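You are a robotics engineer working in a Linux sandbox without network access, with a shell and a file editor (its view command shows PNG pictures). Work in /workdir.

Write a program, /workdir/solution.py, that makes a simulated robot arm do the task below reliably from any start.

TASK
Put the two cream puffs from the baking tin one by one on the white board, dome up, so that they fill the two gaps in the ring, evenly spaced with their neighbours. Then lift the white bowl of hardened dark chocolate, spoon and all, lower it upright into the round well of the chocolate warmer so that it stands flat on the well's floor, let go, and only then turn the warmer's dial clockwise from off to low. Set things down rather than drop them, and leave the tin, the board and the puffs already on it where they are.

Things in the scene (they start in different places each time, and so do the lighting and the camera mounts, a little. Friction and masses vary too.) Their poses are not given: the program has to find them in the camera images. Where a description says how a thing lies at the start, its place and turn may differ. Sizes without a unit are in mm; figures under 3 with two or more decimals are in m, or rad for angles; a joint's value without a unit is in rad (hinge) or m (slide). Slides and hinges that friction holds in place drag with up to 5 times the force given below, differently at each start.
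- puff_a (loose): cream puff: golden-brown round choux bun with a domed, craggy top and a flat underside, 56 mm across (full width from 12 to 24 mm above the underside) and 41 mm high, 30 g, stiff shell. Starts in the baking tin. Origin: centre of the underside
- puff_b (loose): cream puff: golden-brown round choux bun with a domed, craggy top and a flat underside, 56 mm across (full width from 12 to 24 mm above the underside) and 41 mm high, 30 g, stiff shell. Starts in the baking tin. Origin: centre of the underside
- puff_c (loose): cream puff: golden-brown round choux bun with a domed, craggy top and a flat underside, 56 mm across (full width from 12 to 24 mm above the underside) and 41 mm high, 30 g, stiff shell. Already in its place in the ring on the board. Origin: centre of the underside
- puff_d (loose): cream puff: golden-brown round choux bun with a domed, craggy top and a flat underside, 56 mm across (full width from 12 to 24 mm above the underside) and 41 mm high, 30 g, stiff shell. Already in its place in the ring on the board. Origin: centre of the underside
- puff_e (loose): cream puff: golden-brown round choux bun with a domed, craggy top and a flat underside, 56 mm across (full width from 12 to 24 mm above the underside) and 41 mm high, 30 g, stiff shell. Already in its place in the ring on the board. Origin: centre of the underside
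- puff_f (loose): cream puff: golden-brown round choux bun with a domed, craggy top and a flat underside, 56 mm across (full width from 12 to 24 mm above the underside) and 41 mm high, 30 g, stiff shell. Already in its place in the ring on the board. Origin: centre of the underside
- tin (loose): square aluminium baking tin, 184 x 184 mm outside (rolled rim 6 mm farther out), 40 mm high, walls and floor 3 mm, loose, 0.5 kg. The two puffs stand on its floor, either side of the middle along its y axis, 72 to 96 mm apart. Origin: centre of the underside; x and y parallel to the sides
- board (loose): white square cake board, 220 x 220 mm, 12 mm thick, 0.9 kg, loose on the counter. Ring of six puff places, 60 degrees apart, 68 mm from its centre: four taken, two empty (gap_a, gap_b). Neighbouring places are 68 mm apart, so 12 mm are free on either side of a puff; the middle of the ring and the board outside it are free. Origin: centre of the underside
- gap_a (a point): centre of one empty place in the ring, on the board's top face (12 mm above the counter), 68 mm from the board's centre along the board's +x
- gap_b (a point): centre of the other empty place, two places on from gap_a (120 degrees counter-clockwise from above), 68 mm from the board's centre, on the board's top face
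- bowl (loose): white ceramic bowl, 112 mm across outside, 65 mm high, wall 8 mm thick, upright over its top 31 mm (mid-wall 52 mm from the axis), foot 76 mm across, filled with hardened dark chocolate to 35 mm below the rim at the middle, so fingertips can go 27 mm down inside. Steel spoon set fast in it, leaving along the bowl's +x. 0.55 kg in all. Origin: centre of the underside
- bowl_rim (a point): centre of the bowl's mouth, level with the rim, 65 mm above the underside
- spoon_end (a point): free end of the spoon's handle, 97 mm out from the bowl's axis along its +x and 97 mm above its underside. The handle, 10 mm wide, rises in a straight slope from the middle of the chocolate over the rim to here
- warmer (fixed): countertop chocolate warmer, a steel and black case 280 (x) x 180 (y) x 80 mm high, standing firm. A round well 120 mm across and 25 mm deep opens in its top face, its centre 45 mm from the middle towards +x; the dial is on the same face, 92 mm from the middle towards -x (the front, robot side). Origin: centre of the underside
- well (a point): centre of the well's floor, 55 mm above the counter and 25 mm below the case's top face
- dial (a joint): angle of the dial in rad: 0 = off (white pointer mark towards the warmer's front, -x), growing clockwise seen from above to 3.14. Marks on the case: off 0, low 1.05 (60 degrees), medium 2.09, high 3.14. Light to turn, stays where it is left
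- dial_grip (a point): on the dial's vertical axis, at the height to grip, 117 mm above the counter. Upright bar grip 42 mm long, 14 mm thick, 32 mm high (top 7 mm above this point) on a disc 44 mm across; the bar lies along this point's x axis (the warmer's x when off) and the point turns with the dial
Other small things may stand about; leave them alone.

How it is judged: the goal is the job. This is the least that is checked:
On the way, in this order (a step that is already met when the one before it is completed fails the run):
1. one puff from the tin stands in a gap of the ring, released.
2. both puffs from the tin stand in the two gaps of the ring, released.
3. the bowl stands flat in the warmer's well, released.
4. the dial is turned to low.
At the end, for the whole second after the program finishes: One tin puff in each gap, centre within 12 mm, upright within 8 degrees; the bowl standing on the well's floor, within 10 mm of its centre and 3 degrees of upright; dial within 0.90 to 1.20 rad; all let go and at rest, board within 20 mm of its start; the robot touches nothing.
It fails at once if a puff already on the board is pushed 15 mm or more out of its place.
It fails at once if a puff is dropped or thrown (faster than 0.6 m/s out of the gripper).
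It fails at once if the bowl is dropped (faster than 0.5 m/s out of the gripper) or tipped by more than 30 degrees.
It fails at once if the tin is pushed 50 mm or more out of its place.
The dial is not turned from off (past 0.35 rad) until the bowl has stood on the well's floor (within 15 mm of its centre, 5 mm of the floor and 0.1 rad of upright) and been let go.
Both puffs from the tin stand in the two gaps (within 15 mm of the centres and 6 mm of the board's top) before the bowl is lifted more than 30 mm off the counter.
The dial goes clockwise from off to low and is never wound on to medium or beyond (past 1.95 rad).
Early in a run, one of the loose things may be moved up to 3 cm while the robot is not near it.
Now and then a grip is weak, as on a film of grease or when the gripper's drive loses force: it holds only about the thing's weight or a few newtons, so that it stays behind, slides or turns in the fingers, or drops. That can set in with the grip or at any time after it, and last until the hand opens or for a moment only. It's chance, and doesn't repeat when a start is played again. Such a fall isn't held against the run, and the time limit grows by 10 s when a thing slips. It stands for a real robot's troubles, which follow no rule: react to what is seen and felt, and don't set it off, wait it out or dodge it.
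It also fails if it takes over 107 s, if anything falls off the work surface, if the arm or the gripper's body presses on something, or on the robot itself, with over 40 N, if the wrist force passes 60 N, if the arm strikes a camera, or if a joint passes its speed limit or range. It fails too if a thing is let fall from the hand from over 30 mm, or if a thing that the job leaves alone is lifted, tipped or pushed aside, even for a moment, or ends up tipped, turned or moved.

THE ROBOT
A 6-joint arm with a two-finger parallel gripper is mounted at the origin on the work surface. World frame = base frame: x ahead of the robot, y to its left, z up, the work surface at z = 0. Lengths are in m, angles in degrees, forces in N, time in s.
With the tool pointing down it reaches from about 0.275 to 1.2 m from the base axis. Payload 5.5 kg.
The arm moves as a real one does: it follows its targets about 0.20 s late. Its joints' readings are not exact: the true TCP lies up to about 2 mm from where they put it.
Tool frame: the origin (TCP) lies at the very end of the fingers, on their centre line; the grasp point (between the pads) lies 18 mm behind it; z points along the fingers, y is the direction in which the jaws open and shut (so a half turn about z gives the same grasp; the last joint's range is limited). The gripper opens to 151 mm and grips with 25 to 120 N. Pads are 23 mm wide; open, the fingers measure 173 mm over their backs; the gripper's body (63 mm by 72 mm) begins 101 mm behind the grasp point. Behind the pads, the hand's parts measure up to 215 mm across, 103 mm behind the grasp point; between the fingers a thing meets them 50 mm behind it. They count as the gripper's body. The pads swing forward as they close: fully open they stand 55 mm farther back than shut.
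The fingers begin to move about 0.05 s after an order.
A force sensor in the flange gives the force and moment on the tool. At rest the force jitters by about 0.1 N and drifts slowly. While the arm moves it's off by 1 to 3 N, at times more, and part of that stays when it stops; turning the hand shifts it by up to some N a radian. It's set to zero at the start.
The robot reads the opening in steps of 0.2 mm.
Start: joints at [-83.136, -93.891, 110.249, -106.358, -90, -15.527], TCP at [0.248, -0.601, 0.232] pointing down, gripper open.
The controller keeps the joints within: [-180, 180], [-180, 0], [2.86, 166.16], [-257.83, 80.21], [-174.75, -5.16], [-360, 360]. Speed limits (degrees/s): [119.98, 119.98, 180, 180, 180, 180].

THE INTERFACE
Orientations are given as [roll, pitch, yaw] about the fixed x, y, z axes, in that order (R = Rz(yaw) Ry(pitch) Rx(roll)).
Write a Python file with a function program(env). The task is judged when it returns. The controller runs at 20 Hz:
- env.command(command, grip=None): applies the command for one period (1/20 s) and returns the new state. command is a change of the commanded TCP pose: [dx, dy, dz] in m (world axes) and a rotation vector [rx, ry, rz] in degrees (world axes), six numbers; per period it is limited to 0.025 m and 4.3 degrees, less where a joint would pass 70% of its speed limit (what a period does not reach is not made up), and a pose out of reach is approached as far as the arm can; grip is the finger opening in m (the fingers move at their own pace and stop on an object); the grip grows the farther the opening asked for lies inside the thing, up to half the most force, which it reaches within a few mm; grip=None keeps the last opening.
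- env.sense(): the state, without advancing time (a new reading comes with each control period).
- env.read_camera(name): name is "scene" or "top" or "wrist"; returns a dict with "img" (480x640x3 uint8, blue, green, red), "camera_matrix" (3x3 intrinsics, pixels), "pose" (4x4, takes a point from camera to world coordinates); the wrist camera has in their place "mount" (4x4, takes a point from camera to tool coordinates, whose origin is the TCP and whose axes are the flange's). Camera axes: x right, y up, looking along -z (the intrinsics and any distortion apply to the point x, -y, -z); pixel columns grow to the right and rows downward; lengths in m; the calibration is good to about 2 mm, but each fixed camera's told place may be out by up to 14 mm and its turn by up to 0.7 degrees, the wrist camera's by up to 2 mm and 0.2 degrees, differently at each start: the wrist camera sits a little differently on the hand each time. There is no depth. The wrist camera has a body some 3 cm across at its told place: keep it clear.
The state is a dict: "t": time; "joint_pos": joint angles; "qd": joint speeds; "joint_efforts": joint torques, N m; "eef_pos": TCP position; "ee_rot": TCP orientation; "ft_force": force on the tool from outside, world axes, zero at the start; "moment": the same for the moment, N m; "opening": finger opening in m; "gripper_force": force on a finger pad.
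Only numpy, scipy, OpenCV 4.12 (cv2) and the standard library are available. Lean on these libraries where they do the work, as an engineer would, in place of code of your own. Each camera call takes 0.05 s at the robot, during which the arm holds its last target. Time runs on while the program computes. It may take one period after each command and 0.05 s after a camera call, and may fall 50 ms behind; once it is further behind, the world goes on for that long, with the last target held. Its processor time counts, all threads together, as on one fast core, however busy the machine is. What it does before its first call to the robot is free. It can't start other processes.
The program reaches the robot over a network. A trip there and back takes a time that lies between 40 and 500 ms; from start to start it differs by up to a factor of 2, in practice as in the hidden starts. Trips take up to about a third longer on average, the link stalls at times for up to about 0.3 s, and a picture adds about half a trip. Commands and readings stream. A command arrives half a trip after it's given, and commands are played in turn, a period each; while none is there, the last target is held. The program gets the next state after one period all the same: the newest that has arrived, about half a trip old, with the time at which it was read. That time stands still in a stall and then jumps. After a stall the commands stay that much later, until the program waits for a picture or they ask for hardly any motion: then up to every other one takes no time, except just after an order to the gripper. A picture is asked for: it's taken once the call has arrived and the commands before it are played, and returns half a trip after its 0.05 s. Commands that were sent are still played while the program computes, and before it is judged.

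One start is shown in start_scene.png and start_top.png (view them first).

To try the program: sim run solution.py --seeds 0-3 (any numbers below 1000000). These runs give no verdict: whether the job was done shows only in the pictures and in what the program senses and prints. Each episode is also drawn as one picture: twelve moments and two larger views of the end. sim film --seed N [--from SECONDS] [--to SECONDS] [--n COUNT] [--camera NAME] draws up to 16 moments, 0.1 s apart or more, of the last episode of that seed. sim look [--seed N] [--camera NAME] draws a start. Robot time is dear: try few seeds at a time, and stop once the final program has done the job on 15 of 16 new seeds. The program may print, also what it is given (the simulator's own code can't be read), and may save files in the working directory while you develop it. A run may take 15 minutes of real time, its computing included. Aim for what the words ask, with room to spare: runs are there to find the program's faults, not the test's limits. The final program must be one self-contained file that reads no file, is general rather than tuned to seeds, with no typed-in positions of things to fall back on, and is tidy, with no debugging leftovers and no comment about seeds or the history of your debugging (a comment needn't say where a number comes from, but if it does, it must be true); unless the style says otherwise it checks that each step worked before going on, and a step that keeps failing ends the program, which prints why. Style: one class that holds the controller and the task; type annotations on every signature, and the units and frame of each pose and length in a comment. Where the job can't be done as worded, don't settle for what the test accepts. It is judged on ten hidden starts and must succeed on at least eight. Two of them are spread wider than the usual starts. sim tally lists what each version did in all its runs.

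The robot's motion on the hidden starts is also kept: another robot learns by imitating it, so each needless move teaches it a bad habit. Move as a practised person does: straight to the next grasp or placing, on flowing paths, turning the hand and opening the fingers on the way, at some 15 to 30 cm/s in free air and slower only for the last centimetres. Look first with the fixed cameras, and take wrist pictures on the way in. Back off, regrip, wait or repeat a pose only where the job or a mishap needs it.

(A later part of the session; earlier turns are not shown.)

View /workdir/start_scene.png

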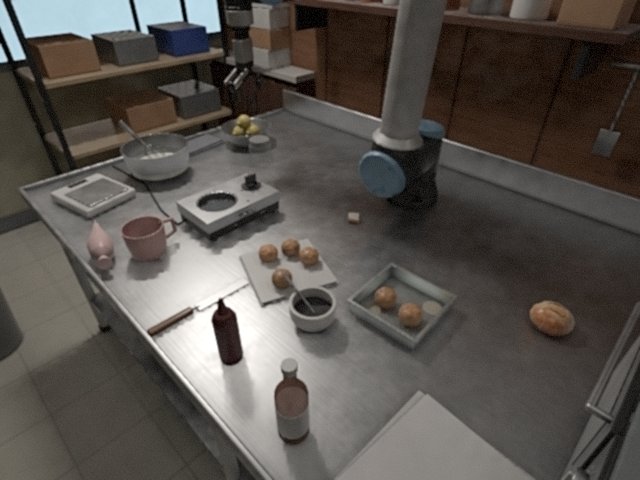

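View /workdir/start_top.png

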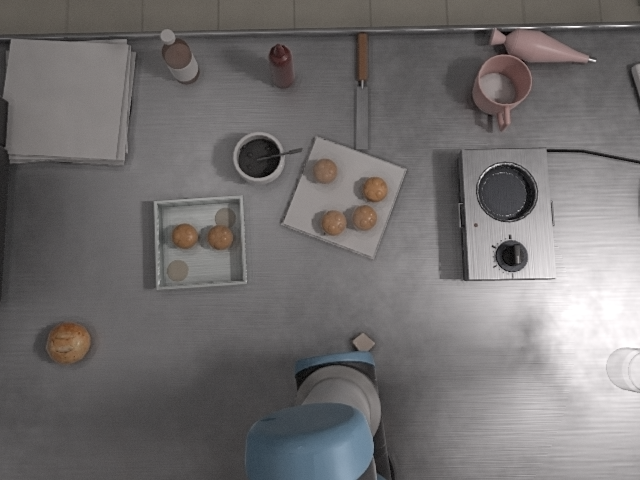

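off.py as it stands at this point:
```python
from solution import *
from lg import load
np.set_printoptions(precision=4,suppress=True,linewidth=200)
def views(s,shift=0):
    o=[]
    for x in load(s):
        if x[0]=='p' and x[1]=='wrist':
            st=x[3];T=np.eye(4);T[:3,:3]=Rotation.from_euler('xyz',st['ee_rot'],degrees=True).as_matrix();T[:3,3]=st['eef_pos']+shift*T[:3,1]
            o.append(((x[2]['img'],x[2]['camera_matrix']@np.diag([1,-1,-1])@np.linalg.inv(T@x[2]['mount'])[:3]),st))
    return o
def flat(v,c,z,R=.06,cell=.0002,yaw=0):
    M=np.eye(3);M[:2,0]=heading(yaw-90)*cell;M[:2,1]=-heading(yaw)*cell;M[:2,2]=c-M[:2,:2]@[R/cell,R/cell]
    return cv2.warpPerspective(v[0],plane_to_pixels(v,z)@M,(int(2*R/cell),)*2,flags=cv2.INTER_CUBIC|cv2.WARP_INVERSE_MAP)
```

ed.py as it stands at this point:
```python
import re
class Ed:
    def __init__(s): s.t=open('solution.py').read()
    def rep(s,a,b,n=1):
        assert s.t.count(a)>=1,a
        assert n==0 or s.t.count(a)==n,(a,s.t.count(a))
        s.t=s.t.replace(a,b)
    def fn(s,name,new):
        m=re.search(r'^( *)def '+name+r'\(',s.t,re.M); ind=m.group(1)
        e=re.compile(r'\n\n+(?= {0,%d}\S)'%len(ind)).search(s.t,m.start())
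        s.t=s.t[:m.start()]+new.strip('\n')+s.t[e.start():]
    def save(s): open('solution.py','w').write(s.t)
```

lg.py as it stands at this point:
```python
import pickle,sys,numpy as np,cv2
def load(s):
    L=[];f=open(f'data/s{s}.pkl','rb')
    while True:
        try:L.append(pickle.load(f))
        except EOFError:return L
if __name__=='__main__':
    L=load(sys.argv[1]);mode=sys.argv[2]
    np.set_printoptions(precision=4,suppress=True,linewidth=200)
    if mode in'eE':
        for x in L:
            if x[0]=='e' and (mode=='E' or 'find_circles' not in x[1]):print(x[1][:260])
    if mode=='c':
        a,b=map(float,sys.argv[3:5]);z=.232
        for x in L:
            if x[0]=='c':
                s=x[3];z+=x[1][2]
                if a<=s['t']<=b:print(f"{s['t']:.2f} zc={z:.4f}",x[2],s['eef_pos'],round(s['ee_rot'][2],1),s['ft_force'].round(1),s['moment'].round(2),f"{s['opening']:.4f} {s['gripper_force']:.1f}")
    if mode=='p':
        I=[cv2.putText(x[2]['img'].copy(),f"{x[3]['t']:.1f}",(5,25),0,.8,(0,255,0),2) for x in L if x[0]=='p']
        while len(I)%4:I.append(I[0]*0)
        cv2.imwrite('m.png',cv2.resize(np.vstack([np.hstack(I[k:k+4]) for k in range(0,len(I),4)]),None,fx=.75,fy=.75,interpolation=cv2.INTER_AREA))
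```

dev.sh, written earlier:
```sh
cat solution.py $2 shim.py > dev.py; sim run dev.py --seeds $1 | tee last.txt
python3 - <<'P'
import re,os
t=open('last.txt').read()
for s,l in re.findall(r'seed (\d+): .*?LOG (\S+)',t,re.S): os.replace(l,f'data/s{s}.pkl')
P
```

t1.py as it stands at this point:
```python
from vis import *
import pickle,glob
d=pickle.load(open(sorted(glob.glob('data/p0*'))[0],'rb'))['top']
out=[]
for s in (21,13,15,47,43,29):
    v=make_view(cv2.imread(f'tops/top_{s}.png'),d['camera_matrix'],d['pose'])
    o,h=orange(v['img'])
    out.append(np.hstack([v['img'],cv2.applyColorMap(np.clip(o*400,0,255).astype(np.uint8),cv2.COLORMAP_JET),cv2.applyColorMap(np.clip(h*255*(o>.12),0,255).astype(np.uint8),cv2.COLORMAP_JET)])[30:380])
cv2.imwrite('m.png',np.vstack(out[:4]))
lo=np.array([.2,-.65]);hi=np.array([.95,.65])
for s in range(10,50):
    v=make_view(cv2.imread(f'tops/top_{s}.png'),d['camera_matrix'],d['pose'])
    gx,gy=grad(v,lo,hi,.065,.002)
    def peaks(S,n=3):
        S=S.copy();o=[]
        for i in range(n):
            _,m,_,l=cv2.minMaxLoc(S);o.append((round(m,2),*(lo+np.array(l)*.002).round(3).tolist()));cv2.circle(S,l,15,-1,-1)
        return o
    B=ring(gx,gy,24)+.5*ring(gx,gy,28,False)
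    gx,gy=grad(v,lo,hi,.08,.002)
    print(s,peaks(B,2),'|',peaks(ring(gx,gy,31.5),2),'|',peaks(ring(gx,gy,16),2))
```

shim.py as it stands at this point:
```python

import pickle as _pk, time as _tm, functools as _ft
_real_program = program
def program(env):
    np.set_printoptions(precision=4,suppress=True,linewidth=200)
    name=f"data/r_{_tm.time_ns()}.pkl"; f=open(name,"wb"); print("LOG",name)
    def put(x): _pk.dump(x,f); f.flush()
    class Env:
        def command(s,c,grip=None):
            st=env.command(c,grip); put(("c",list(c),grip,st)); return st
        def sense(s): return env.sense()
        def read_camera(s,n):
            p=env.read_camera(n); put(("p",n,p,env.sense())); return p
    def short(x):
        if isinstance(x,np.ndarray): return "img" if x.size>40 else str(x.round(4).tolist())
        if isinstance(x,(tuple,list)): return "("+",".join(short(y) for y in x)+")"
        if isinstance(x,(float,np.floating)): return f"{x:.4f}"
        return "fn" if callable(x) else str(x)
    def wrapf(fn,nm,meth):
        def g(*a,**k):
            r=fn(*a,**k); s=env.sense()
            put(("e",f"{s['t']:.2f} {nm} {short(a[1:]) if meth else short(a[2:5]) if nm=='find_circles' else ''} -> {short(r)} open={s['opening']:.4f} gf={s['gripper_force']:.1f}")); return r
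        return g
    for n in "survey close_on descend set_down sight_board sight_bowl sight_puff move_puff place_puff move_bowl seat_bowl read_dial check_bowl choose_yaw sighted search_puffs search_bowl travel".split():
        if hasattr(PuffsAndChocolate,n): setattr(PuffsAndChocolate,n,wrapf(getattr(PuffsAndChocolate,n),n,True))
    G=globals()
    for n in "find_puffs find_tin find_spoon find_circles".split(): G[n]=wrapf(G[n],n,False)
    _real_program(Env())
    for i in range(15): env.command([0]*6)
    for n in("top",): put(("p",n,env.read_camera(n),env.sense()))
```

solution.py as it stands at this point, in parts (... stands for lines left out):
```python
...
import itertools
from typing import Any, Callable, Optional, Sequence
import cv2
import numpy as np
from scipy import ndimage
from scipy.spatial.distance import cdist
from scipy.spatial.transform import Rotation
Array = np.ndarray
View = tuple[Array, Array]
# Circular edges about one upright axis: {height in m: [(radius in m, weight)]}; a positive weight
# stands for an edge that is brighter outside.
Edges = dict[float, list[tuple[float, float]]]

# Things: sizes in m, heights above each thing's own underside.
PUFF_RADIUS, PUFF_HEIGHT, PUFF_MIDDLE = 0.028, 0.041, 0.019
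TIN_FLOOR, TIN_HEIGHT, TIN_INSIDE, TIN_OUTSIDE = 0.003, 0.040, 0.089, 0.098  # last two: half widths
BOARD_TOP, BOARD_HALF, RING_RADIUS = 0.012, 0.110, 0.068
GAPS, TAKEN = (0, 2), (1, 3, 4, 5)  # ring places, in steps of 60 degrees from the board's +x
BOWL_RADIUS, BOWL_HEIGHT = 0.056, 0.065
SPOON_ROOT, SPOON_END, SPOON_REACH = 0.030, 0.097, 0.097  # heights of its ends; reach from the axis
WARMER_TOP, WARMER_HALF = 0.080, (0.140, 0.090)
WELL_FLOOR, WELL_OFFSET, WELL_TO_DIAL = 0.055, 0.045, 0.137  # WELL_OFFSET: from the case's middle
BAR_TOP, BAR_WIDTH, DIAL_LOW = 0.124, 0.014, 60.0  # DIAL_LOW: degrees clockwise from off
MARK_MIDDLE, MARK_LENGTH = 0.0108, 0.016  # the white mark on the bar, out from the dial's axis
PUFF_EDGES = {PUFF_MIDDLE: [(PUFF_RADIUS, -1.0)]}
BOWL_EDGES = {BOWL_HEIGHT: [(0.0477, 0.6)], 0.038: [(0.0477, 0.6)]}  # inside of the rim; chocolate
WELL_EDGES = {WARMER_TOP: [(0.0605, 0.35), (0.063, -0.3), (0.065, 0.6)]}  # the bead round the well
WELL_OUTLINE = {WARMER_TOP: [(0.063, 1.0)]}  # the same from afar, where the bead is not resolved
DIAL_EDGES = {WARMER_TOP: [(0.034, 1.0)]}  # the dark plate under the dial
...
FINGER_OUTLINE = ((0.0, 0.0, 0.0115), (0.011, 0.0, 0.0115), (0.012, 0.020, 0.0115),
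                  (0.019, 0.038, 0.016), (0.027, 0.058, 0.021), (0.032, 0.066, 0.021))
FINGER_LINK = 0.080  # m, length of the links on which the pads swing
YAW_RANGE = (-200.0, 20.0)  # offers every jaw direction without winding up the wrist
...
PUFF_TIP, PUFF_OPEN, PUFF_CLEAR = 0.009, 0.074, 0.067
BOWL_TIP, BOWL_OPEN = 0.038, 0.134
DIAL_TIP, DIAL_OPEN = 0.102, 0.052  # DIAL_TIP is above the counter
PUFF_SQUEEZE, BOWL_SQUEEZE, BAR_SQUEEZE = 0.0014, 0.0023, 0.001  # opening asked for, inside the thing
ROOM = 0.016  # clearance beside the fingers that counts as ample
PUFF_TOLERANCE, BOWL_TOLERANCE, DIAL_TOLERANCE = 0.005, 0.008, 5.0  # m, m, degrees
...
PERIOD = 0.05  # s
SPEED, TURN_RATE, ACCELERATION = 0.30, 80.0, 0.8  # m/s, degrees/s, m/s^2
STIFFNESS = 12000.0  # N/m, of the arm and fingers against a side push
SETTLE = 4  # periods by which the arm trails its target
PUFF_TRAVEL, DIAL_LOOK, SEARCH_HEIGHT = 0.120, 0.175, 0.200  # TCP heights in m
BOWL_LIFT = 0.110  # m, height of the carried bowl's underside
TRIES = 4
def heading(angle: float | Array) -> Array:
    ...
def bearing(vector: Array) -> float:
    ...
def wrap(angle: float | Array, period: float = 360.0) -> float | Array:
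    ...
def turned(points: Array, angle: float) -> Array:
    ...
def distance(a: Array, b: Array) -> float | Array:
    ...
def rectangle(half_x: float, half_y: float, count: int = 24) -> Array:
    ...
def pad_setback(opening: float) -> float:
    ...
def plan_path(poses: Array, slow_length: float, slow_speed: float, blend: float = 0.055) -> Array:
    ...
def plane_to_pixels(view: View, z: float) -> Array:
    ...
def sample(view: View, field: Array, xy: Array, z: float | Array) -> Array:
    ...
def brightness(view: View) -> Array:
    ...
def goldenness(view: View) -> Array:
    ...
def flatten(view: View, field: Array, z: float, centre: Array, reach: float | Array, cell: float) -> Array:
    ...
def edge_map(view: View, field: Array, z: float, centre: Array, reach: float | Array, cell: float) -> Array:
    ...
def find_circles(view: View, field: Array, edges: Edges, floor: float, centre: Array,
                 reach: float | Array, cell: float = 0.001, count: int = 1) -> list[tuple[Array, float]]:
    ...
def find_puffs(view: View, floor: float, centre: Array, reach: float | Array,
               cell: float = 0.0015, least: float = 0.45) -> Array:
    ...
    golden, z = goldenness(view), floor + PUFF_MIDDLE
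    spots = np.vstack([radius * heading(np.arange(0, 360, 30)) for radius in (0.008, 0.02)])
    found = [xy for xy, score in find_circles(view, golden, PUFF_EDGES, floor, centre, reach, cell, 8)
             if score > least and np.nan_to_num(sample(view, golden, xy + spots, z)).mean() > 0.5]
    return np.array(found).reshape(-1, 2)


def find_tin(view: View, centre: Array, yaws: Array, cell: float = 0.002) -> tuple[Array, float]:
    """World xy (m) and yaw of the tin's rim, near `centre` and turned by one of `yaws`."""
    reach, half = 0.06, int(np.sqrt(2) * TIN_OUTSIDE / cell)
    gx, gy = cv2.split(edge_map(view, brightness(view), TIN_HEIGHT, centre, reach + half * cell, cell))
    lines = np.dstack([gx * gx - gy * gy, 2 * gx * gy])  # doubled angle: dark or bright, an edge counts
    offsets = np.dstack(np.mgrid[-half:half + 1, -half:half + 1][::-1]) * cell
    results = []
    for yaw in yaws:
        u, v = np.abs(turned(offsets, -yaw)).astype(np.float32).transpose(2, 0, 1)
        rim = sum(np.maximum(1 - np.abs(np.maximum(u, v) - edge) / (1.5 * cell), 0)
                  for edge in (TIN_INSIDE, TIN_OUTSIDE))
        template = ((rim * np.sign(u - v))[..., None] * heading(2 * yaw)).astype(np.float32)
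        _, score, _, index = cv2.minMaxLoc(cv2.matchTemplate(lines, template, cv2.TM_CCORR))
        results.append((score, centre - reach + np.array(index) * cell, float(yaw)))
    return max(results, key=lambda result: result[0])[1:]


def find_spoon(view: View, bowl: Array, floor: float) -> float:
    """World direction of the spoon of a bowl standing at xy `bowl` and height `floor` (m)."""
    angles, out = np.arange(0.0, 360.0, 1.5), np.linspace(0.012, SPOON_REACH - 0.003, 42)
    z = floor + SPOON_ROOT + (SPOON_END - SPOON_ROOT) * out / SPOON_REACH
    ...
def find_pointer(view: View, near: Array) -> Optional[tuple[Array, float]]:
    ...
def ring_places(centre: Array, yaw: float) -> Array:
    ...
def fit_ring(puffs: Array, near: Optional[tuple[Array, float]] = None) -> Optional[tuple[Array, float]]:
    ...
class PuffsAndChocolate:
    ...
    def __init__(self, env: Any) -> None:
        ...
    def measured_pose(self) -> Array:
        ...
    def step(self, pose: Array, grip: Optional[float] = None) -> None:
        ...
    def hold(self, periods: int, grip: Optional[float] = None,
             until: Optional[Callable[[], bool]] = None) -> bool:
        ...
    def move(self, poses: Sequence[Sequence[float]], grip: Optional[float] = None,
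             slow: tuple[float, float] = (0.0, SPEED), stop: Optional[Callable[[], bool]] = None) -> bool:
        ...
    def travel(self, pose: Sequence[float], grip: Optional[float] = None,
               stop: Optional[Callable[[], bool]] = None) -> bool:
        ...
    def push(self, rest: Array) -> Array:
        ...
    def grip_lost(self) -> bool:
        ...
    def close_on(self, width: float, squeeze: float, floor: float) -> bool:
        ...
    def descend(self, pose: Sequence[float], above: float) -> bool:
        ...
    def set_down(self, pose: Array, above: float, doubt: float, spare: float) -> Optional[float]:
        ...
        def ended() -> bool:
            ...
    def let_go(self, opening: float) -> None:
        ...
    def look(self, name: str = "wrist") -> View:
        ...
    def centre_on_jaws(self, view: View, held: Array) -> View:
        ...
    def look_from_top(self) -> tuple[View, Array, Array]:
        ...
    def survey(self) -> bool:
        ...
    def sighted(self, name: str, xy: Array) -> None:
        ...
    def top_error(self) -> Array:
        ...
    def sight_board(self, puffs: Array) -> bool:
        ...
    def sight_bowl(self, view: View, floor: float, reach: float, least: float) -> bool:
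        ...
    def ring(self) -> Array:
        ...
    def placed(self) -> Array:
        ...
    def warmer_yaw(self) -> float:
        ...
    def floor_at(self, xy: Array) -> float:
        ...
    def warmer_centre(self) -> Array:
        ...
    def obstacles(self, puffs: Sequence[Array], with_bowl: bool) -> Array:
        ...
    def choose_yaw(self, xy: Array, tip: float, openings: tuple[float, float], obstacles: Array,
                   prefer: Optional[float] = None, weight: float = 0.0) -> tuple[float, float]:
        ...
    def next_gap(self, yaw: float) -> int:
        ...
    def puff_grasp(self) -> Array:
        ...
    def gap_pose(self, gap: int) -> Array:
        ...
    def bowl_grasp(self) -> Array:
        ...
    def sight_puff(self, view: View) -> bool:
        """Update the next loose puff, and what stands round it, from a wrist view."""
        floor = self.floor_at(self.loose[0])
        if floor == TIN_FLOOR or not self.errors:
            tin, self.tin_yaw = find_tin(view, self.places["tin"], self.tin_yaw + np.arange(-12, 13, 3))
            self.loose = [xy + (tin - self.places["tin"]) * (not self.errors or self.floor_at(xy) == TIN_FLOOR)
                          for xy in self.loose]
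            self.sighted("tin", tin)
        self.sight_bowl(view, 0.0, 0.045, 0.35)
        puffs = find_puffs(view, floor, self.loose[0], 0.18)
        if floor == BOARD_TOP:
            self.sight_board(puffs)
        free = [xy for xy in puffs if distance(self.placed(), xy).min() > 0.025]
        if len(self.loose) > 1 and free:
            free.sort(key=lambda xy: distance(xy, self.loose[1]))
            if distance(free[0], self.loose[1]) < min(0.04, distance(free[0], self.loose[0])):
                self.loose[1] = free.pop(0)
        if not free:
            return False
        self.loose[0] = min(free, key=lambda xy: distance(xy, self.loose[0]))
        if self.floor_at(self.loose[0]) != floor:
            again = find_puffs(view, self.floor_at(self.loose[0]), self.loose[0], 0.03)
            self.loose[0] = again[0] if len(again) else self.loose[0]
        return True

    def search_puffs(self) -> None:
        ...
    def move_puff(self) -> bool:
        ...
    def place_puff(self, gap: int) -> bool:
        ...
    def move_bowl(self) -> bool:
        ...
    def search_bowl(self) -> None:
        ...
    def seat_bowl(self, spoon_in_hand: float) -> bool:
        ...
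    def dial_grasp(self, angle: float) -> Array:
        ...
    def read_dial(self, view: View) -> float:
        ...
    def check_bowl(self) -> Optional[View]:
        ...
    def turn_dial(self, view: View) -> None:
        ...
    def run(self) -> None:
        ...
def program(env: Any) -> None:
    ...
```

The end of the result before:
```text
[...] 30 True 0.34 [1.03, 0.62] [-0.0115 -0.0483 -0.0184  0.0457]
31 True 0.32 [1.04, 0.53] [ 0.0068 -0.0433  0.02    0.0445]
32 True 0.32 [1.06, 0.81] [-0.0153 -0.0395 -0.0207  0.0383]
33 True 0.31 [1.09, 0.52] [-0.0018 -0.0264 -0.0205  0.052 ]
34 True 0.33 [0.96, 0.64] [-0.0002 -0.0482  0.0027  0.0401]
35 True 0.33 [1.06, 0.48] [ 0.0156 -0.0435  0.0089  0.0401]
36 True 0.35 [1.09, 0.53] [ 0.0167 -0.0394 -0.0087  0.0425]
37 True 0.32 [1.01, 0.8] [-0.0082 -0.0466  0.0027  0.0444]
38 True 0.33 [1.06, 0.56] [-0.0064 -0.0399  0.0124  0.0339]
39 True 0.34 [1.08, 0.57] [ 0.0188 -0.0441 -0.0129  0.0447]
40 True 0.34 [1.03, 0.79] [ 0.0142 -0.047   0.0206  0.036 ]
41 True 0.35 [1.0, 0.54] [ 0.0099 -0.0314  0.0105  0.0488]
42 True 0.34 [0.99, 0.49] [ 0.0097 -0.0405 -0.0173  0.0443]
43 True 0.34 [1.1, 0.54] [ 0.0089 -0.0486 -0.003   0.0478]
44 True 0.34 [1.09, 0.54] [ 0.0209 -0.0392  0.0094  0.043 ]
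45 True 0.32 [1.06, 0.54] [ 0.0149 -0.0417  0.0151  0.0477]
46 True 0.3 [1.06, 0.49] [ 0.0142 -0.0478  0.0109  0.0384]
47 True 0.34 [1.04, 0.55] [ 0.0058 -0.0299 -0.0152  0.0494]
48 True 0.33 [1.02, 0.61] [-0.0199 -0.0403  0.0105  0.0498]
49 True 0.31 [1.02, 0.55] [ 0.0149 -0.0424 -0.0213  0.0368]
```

```bash
cd /workdir; cat > t5.py <<'E'
from off import *
import pickle,glob
def ft(view,centre,yaws,cell,ws,wu,E=(.0893,.097)):
    reach, half = 0.06, int(np.sqrt(2) * TIN_OUTSIDE / cell)
    gx, gy = cv2.split(edge_map(view, brightness(view), TIN_HEIGHT, centre, reach + half * cell, cell))
    lines = np.dstack([gx * gx - gy * gy, 2 * gx * gy,gx,gy])
    offsets = np.dstack(np.mgrid[-half:half + 1, -half:half + 1][::-1]) * cell
    results = []
    for yaw in yaws:
        uv=turned(offsets, -yaw);u, v = np.abs(uv).transpose(2, 0, 1)
        a,b = [np.maximum(1 - np.abs(np.maximum(u, v) - edge) / (1.2 * cell), 0) for edge in E]
        n=turned(np.sign(uv)*np.dstack([u>v,v>u]),yaw)
        template = np.dstack([wu*((a+b) * np.sign(u - v))[..., None] * heading(2 * yaw),ws*(a-b)[...,None]*n]).astype(np.float32)
        _, score, _, index = cv2.minMaxLoc(cv2.matchTemplate(lines, template, cv2.TM_CCORR))
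        results.append((score, centre - reach + np.array(index) * cell, float(yaw)))
    return max(results, key=lambda result: result[0])[1:]
d=pickle.load(open(sorted(glob.glob('data/p0*'))[0],'rb'))['top']
P=d['camera_matrix']@np.diag([1,-1,-1.])@np.linalg.inv(d['pose'])[:3]
S=[]
for s in range(10,50):
    class Env:
        def sense(_):return dict(eef_pos=np.zeros(3),ee_rot=np.zeros(3))
        def read_camera(_,n):return {**d,'img':cv2.imread(f'tops/top_{s}.png')}
    T=PuffsAndChocolate(Env());T.survey();S.append((T.look('top'),np.mean(T.loose,0)))
V=views(21)
for ws,wu in((0,1),(1,1),(1,.4),(1,0)):
    r=[]
    for v,m in S:
        c,y=ft(v,m,np.arange(0,90,4),.003,ws,wu);r.append(turned(m-c,-wrap(y,90)))
    r=np.array(r)*1e3;print(ws,wu,r[:,1].round().astype(int),np.abs(r[:,0]).max(),[ft(V[i][0],np.array([.51,.3]),85+np.arange(-12,13,3),.002,ws,wu) for i in(0,2)])
E
python3 t5.py
```

```text
0 1 [-3 -1 -1  6 -6 -3  0  0  2  0 -3  9  3 -2  2  1 -1  1  0 -3 -1  1  5  3 -4 -2  0  2 -3  0 -3  6  5  3  5  6 -5  1  5 -3] 18.3746917471416 [(array([0.506, 0.298]), 88.0), (array([0.504, 0.282]), 88.0)]
1 1 [-3 -1 -1 -1 -6 -3  0 -7  2  0 -3  0 -3 -3 -1  1 -1  0  0 -4 -1  1 -1  0 -4 -2  2 -1 -3  0 -8 -1  2  0 -1  3 -5 -2  2 -3] 18.000000000000014 [(array([0.506, 0.298]), 88.0), (array([0.504, 0.302]), 88.0)]
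1 0.4 [-3 -1 -1 -1 -6 -3  0 -5  2  0 -3  0 -3 -3 -1  1 -1  0  0 -4 -1  1 -1  0 -4 -2  2 -1 -3  0 -8 -1  2  0 -1  3 -5 -2  2 -3] 18.000000000000014 [(array([0.506, 0.298]), 88.0), (array([0.504, 0.302]), 88.0)]
1 0 [-3 -1 -1 -1 -6 -3  0 -5  2  0 -3  0 -3 -3 -2  1 -1  0  0 -4 -1  1 -1  0 -4 -2  3 -1 -3  0 -8 -1  2  0 -1  3 -5 -2  2 -3] 18.000000000000014 [(array([0.506, 0.298]), 88.0), (array([0.506, 0.302]), 88.0)]
```

```bash
cd /workdir; python3 - <<'E'
from ed import Ed
e=Ed()
e.fn('find_tin','''
def find_tin(view: View, centre: Array, yaws: Array, cell: float = 0.002) -> tuple[Array, float]:
    """World xy (m) and yaw of the tin's bright rim, near `centre` and turned by one of `yaws`."""
    reach, half = 0.07, int(np.sqrt(2) * TIN_OUTSIDE / cell)
    slope = edge_map(view, brightness(view), TIN_HEIGHT, centre, reach + half * cell, cell)
    offsets = np.dstack(np.mgrid[-half:half + 1, -half:half + 1][::-1]) * cell
    results = []
    for yaw in yaws:
        local = turned(offsets, -yaw)
        spans = np.maximum(np.abs(local[..., :1]), np.abs(local[..., 1:]))
        inner, outer = (np.maximum(1 - np.abs(spans - edge) / (1.2 * cell), 0) for edge in (TIN_INSIDE, TIN_OUTSIDE))
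        template = (inner - outer) * turned(np.sign(local) * (np.abs(local) == spans), yaw)
        _, score, _, index = cv2.minMaxLoc(cv2.matchTemplate(slope, template.astype(np.float32), cv2.TM_CCORR))
        results.append((score, centre - reach + np.array(index) * cell, float(yaw)))
    return max(results, key=lambda result: result[0])[1:]
''')
e.rep("0.089, 0.098  #","0.089, 0.097  #")
e.rep('''            self.loose = [xy + (tin - self.places["tin"]) * (not self.errors or self.floor_at(xy) == TIN_FLOOR)
                          for xy in self.loose]
''','''            if not self.errors:
                self.loose = [xy + tin - self.places["tin"] for xy in self.loose]
''')
e.save()
E
sed -i 's/if isinstance(x,np.ndarray): return "img" if x.size>40/if isinstance(x,np.ndarray): return "img" if x.size>40 or x.shape==(3,4)/' shim.py
cat > sm.py <<'E'
import sys,re,numpy as np
from lg import load
for s in sys.argv[1:]:
    L=load(s);print('== seed',s)
    for x in L:
        if x[0]=='e' and re.search(r' (set_down|close_on|read_dial|move_puff|move_bowl|search_\w+|sighted) |(descend|travel|sight_puff|sight_board).*False',x[1]):print('  ',x[1][:150])
    C=[x[3] for x in L if x[0]=='c'];F=np.array([np.linalg.norm(c['ft_force']) for c in C]);T=np.array([c['t'] for c in C])
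    from scipy import ndimage
    l,n=ndimage.label(F>9);print('   force peaks',[(round(T[l==i][F[l==i].argmax()],1).item(),round(F[l==i].max())) for i in range(1,n+1)])
E
bash dev.sh 14-17; python3 sm.py 14 15 16 17
```

```text
seed 14: ran (38.69 s, 0.42 s of it while the program computed)
  peaks (forces smoothed over 0.04 s; joint_speed as a share of its limit): {'wrist_N': 22.79, 'joint_speed': 0.45}
  printed:
    LOG data/r_1799222324304936255.pkl
    Done: the ring is complete, the bowl is in the warmer and the dial is on low.
seed 15: ran (39.8 s, 0.39 s of it while the program computed)
  peaks (forces smoothed over 0.04 s; joint_speed as a share of its limit): {'wrist_N': 23.24, 'joint_speed': 0.44}
  printed:
    LOG data/r_1799222324294853840.pkl
    Done: the ring is complete, the bowl is in the warmer and the dial is on low.
seed 16: ran (38.53 s, 0.43 s of it while the program computed)
  peaks (forces smoothed over 0.04 s; joint_speed as a share of its limit): {'wrist_N': 28.7, 'joint_speed': 0.45}
  printed:
    LOG data/r_1799222324171498316.pkl
    Done: the ring is complete, the bowl is in the warmer and the dial is on low.
seed 17: ran (44.05 s, 0.47 s of it while the program computed)
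  peaks (forces smoothed over 0.04 s; joint_speed as a share of its limit): {'wrist_N': 22.73, 'joint_speed': 0.46}
  printed:
    LOG data/r_1799222324183663064.pkl
    Done: the ring is complete, the bowl is in the warmer and the dial is on low.
seed 14 drawn, picture: /workdir/pics/film_9_14.png
seed 15 drawn, picture: /workdir/pics/film_9_15.png
seed 16 drawn, picture: /workdir/pics/film_9_16.png
seed 17 drawn, picture: /workdir/pics/film_9_17.png
4 run
== seed 14
   4.73 sighted (tin,[0.4555, 0.3081]) -> None open=0.0741 gf=0.0
   6.30 close_on (0.0560,0.0014,0.0030) -> True open=0.0552 gf=14.4
   8.95 sighted (board,[0.6337, 0.029]) -> None open=0.0550 gf=15.3
   10.42 set_down ([0.7017, 0.0288, 0.0165, -91.6093],0.0865,0.0040,0.0040) -> 0.0005 open=0.0550 gf=15.9
   10.54 move_puff () -> True open=0.0550 gf=16.1
   13.43 sighted (tin,[0.4595, 0.3081]) -> None open=0.0741 gf=0.0
   15.03 close_on (0.0560,0.0014,0.0030) -> True open=0.0552 gf=15.7
   18.07 sighted (board,[0.6329, 0.0301]) -> None open=0.0550 gf=17.4
   19.51 set_down ([0.5991, -0.0289, 0.0163, -31.6093],0.0863,0.0040,0.0040) -> 0.0002 open=0.0550 gf=17.9
   19.68 move_puff () -> True open=0.0550 gf=18.1
   22.39 sighted (bowl,[0.6529, 0.2965]) -> None open=0.1341 gf=0.0
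   23.97 close_on (0.1120,0.0023,0.0000) -> True open=0.1099 gf=7.6
   27.61 sighted (well,[0.5738, -0.3155]) -> None open=0.1099 gf=12.1
   29.14 set_down ([0.574, -0.3158, 0.0704, -57.4337],0.1174,0.0070,0.0060) -> -0.0001 open=0.1099 gf=12.4
   29.28 move_bowl () -> True open=0.1099 gf=12.6
   31.60 sighted (bowl,[0.5729, -0.3154]) -> None open=0.0520 gf=0.0
   31.60 sighted (dial,[0.4345, -0.3188]) -> None open=0.0520 gf=0.0
   31.60 read_dial ((img,img)) -> -0.5813 open=0.0520 gf=0.0
   33.14 close_on (0.0140,0.0010,0.0800) -> True open=0.0133 gf=13.0
   36.05 sighted (dial,[0.4359, -0.3165]) -> None open=0.0520 gf=0.0
   36.05 read_dial ((img,img)) -> 58.3762 open=0.0520 gf=0.0
   force peaks [(6.6, 12), (10.7, 15), (15.0, 12), (15.3, 10), (19.8, 12), (34.9, 23)]
== seed 15
   4.77 sighted (tin,[0.404, 0.2791]) -> None open=0.0741 gf=0.0
   6.38 close_on (0.0560,0.0014,0.0030) -> True open=0.0552 gf=14.1
   8.98 sighted (board,[0.6696, 0.0217]) -> None open=0.0550 gf=17.2
   10.66 set_down ([0.6018, 0.0172, 0.0163, -85.6094],0.0863,0.0040,0.0040) -> 0.0004 open=0.0550 gf=17.9
   10.77 move_puff () -> True open=0.0550 gf=18.2
   13.66 sighted (tin,[0.404, 0.2811]) -> None open=0.0741 gf=0.0
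   15.38 close_on (0.0560,0.0014,0.0030) -> True open=0.0550 gf=12.6
   18.48 sighted (board,[0.6655, 0.0201]) -> None open=0.0550 gf=12.7
   19.94 set_down ([0.6953, 0.0812, 0.0163, -25.6094],0.0863,0.0040,0.0040) -> 0.0004 open=0.0550 gf=13.3
   20.08 move_puff () -> True open=0.0550 gf=13.5
   22.73 sighted (bowl,[0.6318, 0.3526]) -> None open=0.1341 gf=0.0
   24.30 close_on (0.1120,0.0023,0.0000) -> True open=0.1102 gf=10.8
   28.26 sighted (well,[0.6066, -0.3346]) -> None open=0.1099 gf=20.9
   29.77 set_down ([0.6064, -0.3343, 0.0706, -50.8536],0.1176,0.0070,0.0060) -> 0.0002 open=0.1099 gf=21.3
   29.89 move_bowl () -> True open=0.1099 gf=21.4
   32.31 sighted (bowl,[0.6054, -0.334]) -> None open=0.0520 gf=0.0
   32.31 sighted (dial,[0.468, -0.3534]) -> None open=0.0520 gf=0.0
   32.31 read_dial ((img,img)) -> -1.6181 open=0.0520 gf=0.0
   33.92 close_on (0.0140,0.0010,0.0800) -> True open=0.0133 gf=13.9
   37.10 sighted (dial,[0.4693, -0.3517]) -> None open=0.0520 gf=0.0
   37.10 read_dial ((img,img)) -> 59.1549 open=0.0520 gf=0.0
   force peaks [(6.4, 15), (10.9, 16), (20.2, 13), (24.3, 19), (25.1, 9), (30.2, 11), (35.8, 24)]
== seed 16
   4.22 sighted (tin,[0.5228, 0.1596]) -> None open=0.0741 gf=0.0
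   5.78 close_on (0.0560,0.0014,0.0030) -> True open=0.0550 gf=16.8
   8.35 sighted (board,[0.4693, -0.1122]) -> None open=0.0550 gf=16.9
   9.94 set_down ([0.4197, -0.1587, 0.0164, -46.6091],0.0864,0.0040,0.0040) -> -0.0001 open=0.0550 gf=17.2
   10.08 move_puff () -> True open=0.0550 gf=17.3
   12.81 sighted (tin,[0.5248, 0.1596]) -> None open=0.0741 gf=0.0
   14.37 close_on (0.0560,0.0014,0.0030) -> True open=0.0552 gf=16.2
   17.31 sighted (board,[0.473, -0.1153]) -> None open=0.0550 gf=16.7
   18.76 set_down ([0.4576, -0.049, 0.0164, -166.6091],0.0864,0.0040,0.0040) -> -0.0001 open=0.0550 gf=17.0
   18.87 move_puff () -> True open=0.0550 gf=17.1
   21.88 sighted (bowl,[0.5312, 0.3564]) -> None open=0.1341 gf=0.0
   23.38 close_on (0.1120,0.0023,0.0000) -> True open=0.1102 gf=24.5
   27.06 sighted (well,[0.611, -0.3348]) -> None open=0.1102 gf=27.0
   28.46 set_down ([0.6114, -0.334, 0.0707, -113.0152],0.1177,0.0070,0.0060) -> 0.0004 open=0.1102 gf=27.6
   28.61 move_bowl () -> True open=0.1102 gf=27.6
   31.67 sighted (bowl,[0.6079, -0.3354]) -> None open=0.0520 gf=0.0
   31.67 sighted (dial,[0.4711, -0.3539]) -> None open=0.0520 gf=0.0
   31.67 read_dial ((img,img)) -> -0.3865 open=0.0520 gf=0.0
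   33.17 close_on (0.0140,0.0010,0.0800) -> True open=0.0136 gf=12.3
   36.04 sighted (dial,[0.4718, -0.3506]) -> None open=0.0520 gf=0.0
   36.04 read_dial ((img,img)) -> 58.6019 open=0.0520 gf=0.0
   force peaks [(19.0, 11), (23.4, 12), (24.1, 10), (28.7, 11), (34.4, 30)]
== seed 17
   5.12 sighted (tin,[0.5035, 0.3737]) -> None open=0.0741 gf=0.0
   6.71 close_on (0.0560,0.0014,0.0030) -> True open=0.0552 gf=11.8
   9.68 sighted (board,[0.5442, -0.0335]) -> None open=0.0550 gf=13.6
   11.16 set_down ([0.6048, -0.0643, 0.0166, -118.6096],0.0866,0.0040,0.0040) -> 0.0002 open=0.0550 gf=14.1
   11.31 move_puff () -> True open=0.0550 gf=14.4
   14.45 sighted (tin,[0.5055, 0.3757]) -> None open=0.0741 gf=0.0
   16.03 close_on (0.0560,0.0014,0.0030) -> True open=0.0554 gf=10.9
   16.89 travel ((0.5405,0.0345,0.1200,-175.6096)) -> False open=0.0545 gf=0.0
   16.89 move_puff () -> False open=0.0545 gf=0.0
   18.33 sighted (tin,[0.5055, 0.3757]) -> None open=0.0741 gf=0.0
   19.91 close_on (0.0560,0.0014,0.0030) -> True open=0.0552 gf=17.4
   22.85 sighted (board,[0.5461, -0.0345]) -> None open=0.0550 gf=18.3
   24.40 set_down ([0.5426, 0.0334, 0.0165, -175.392],0.0865,0.0040,0.0040) -> -0.0001 open=0.0552 gf=18.7
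   24.55 move_puff () -> True open=0.0552 gf=18.8
   26.98 sighted (bowl,[0.6519, 0.2402]) -> None open=0.1341 gf=0.0
   28.54 close_on (0.1120,0.0023,0.0000) -> True open=0.1116 gf=82.5
   32.27 sighted (well,[0.5785, -0.3267]) -> None open=0.1116 gf=85.6
   33.73 set_down ([0.5785, -0.3268, 0.0714, -102.8558],0.1184,0.0070,0.0060) -> 0.0004 open=0.1116 gf=86.2
   33.88 move_bowl () -> True open=0.1116 gf=86.2
   36.79 sighted (bowl,[0.578, -0.3243]) -> None open=0.0520 gf=0.0
   36.79 sighted (dial,[0.4399, -0.3303]) -> None open=0.0520 gf=0.0
   36.79 read_dial ((img,img)) -> -2.4161 open=0.0520 gf=0.0
   38.38 close_on (0.0140,0.0010,0.0800) -> True open=0.0133 gf=12.9
   41.33 sighted (dial,[0.4405, -0.3296]) -> None open=0.0520 gf=0.0
   41.33 read_dial ((img,img)) -> 58.8892 open=0.0520 gf=0.0
   force peaks [(6.7, 14), (11.4, 12), (16.0, 14), (20.2, 9), (28.8, 18), (29.1, 9), (34.0, 10)]
```

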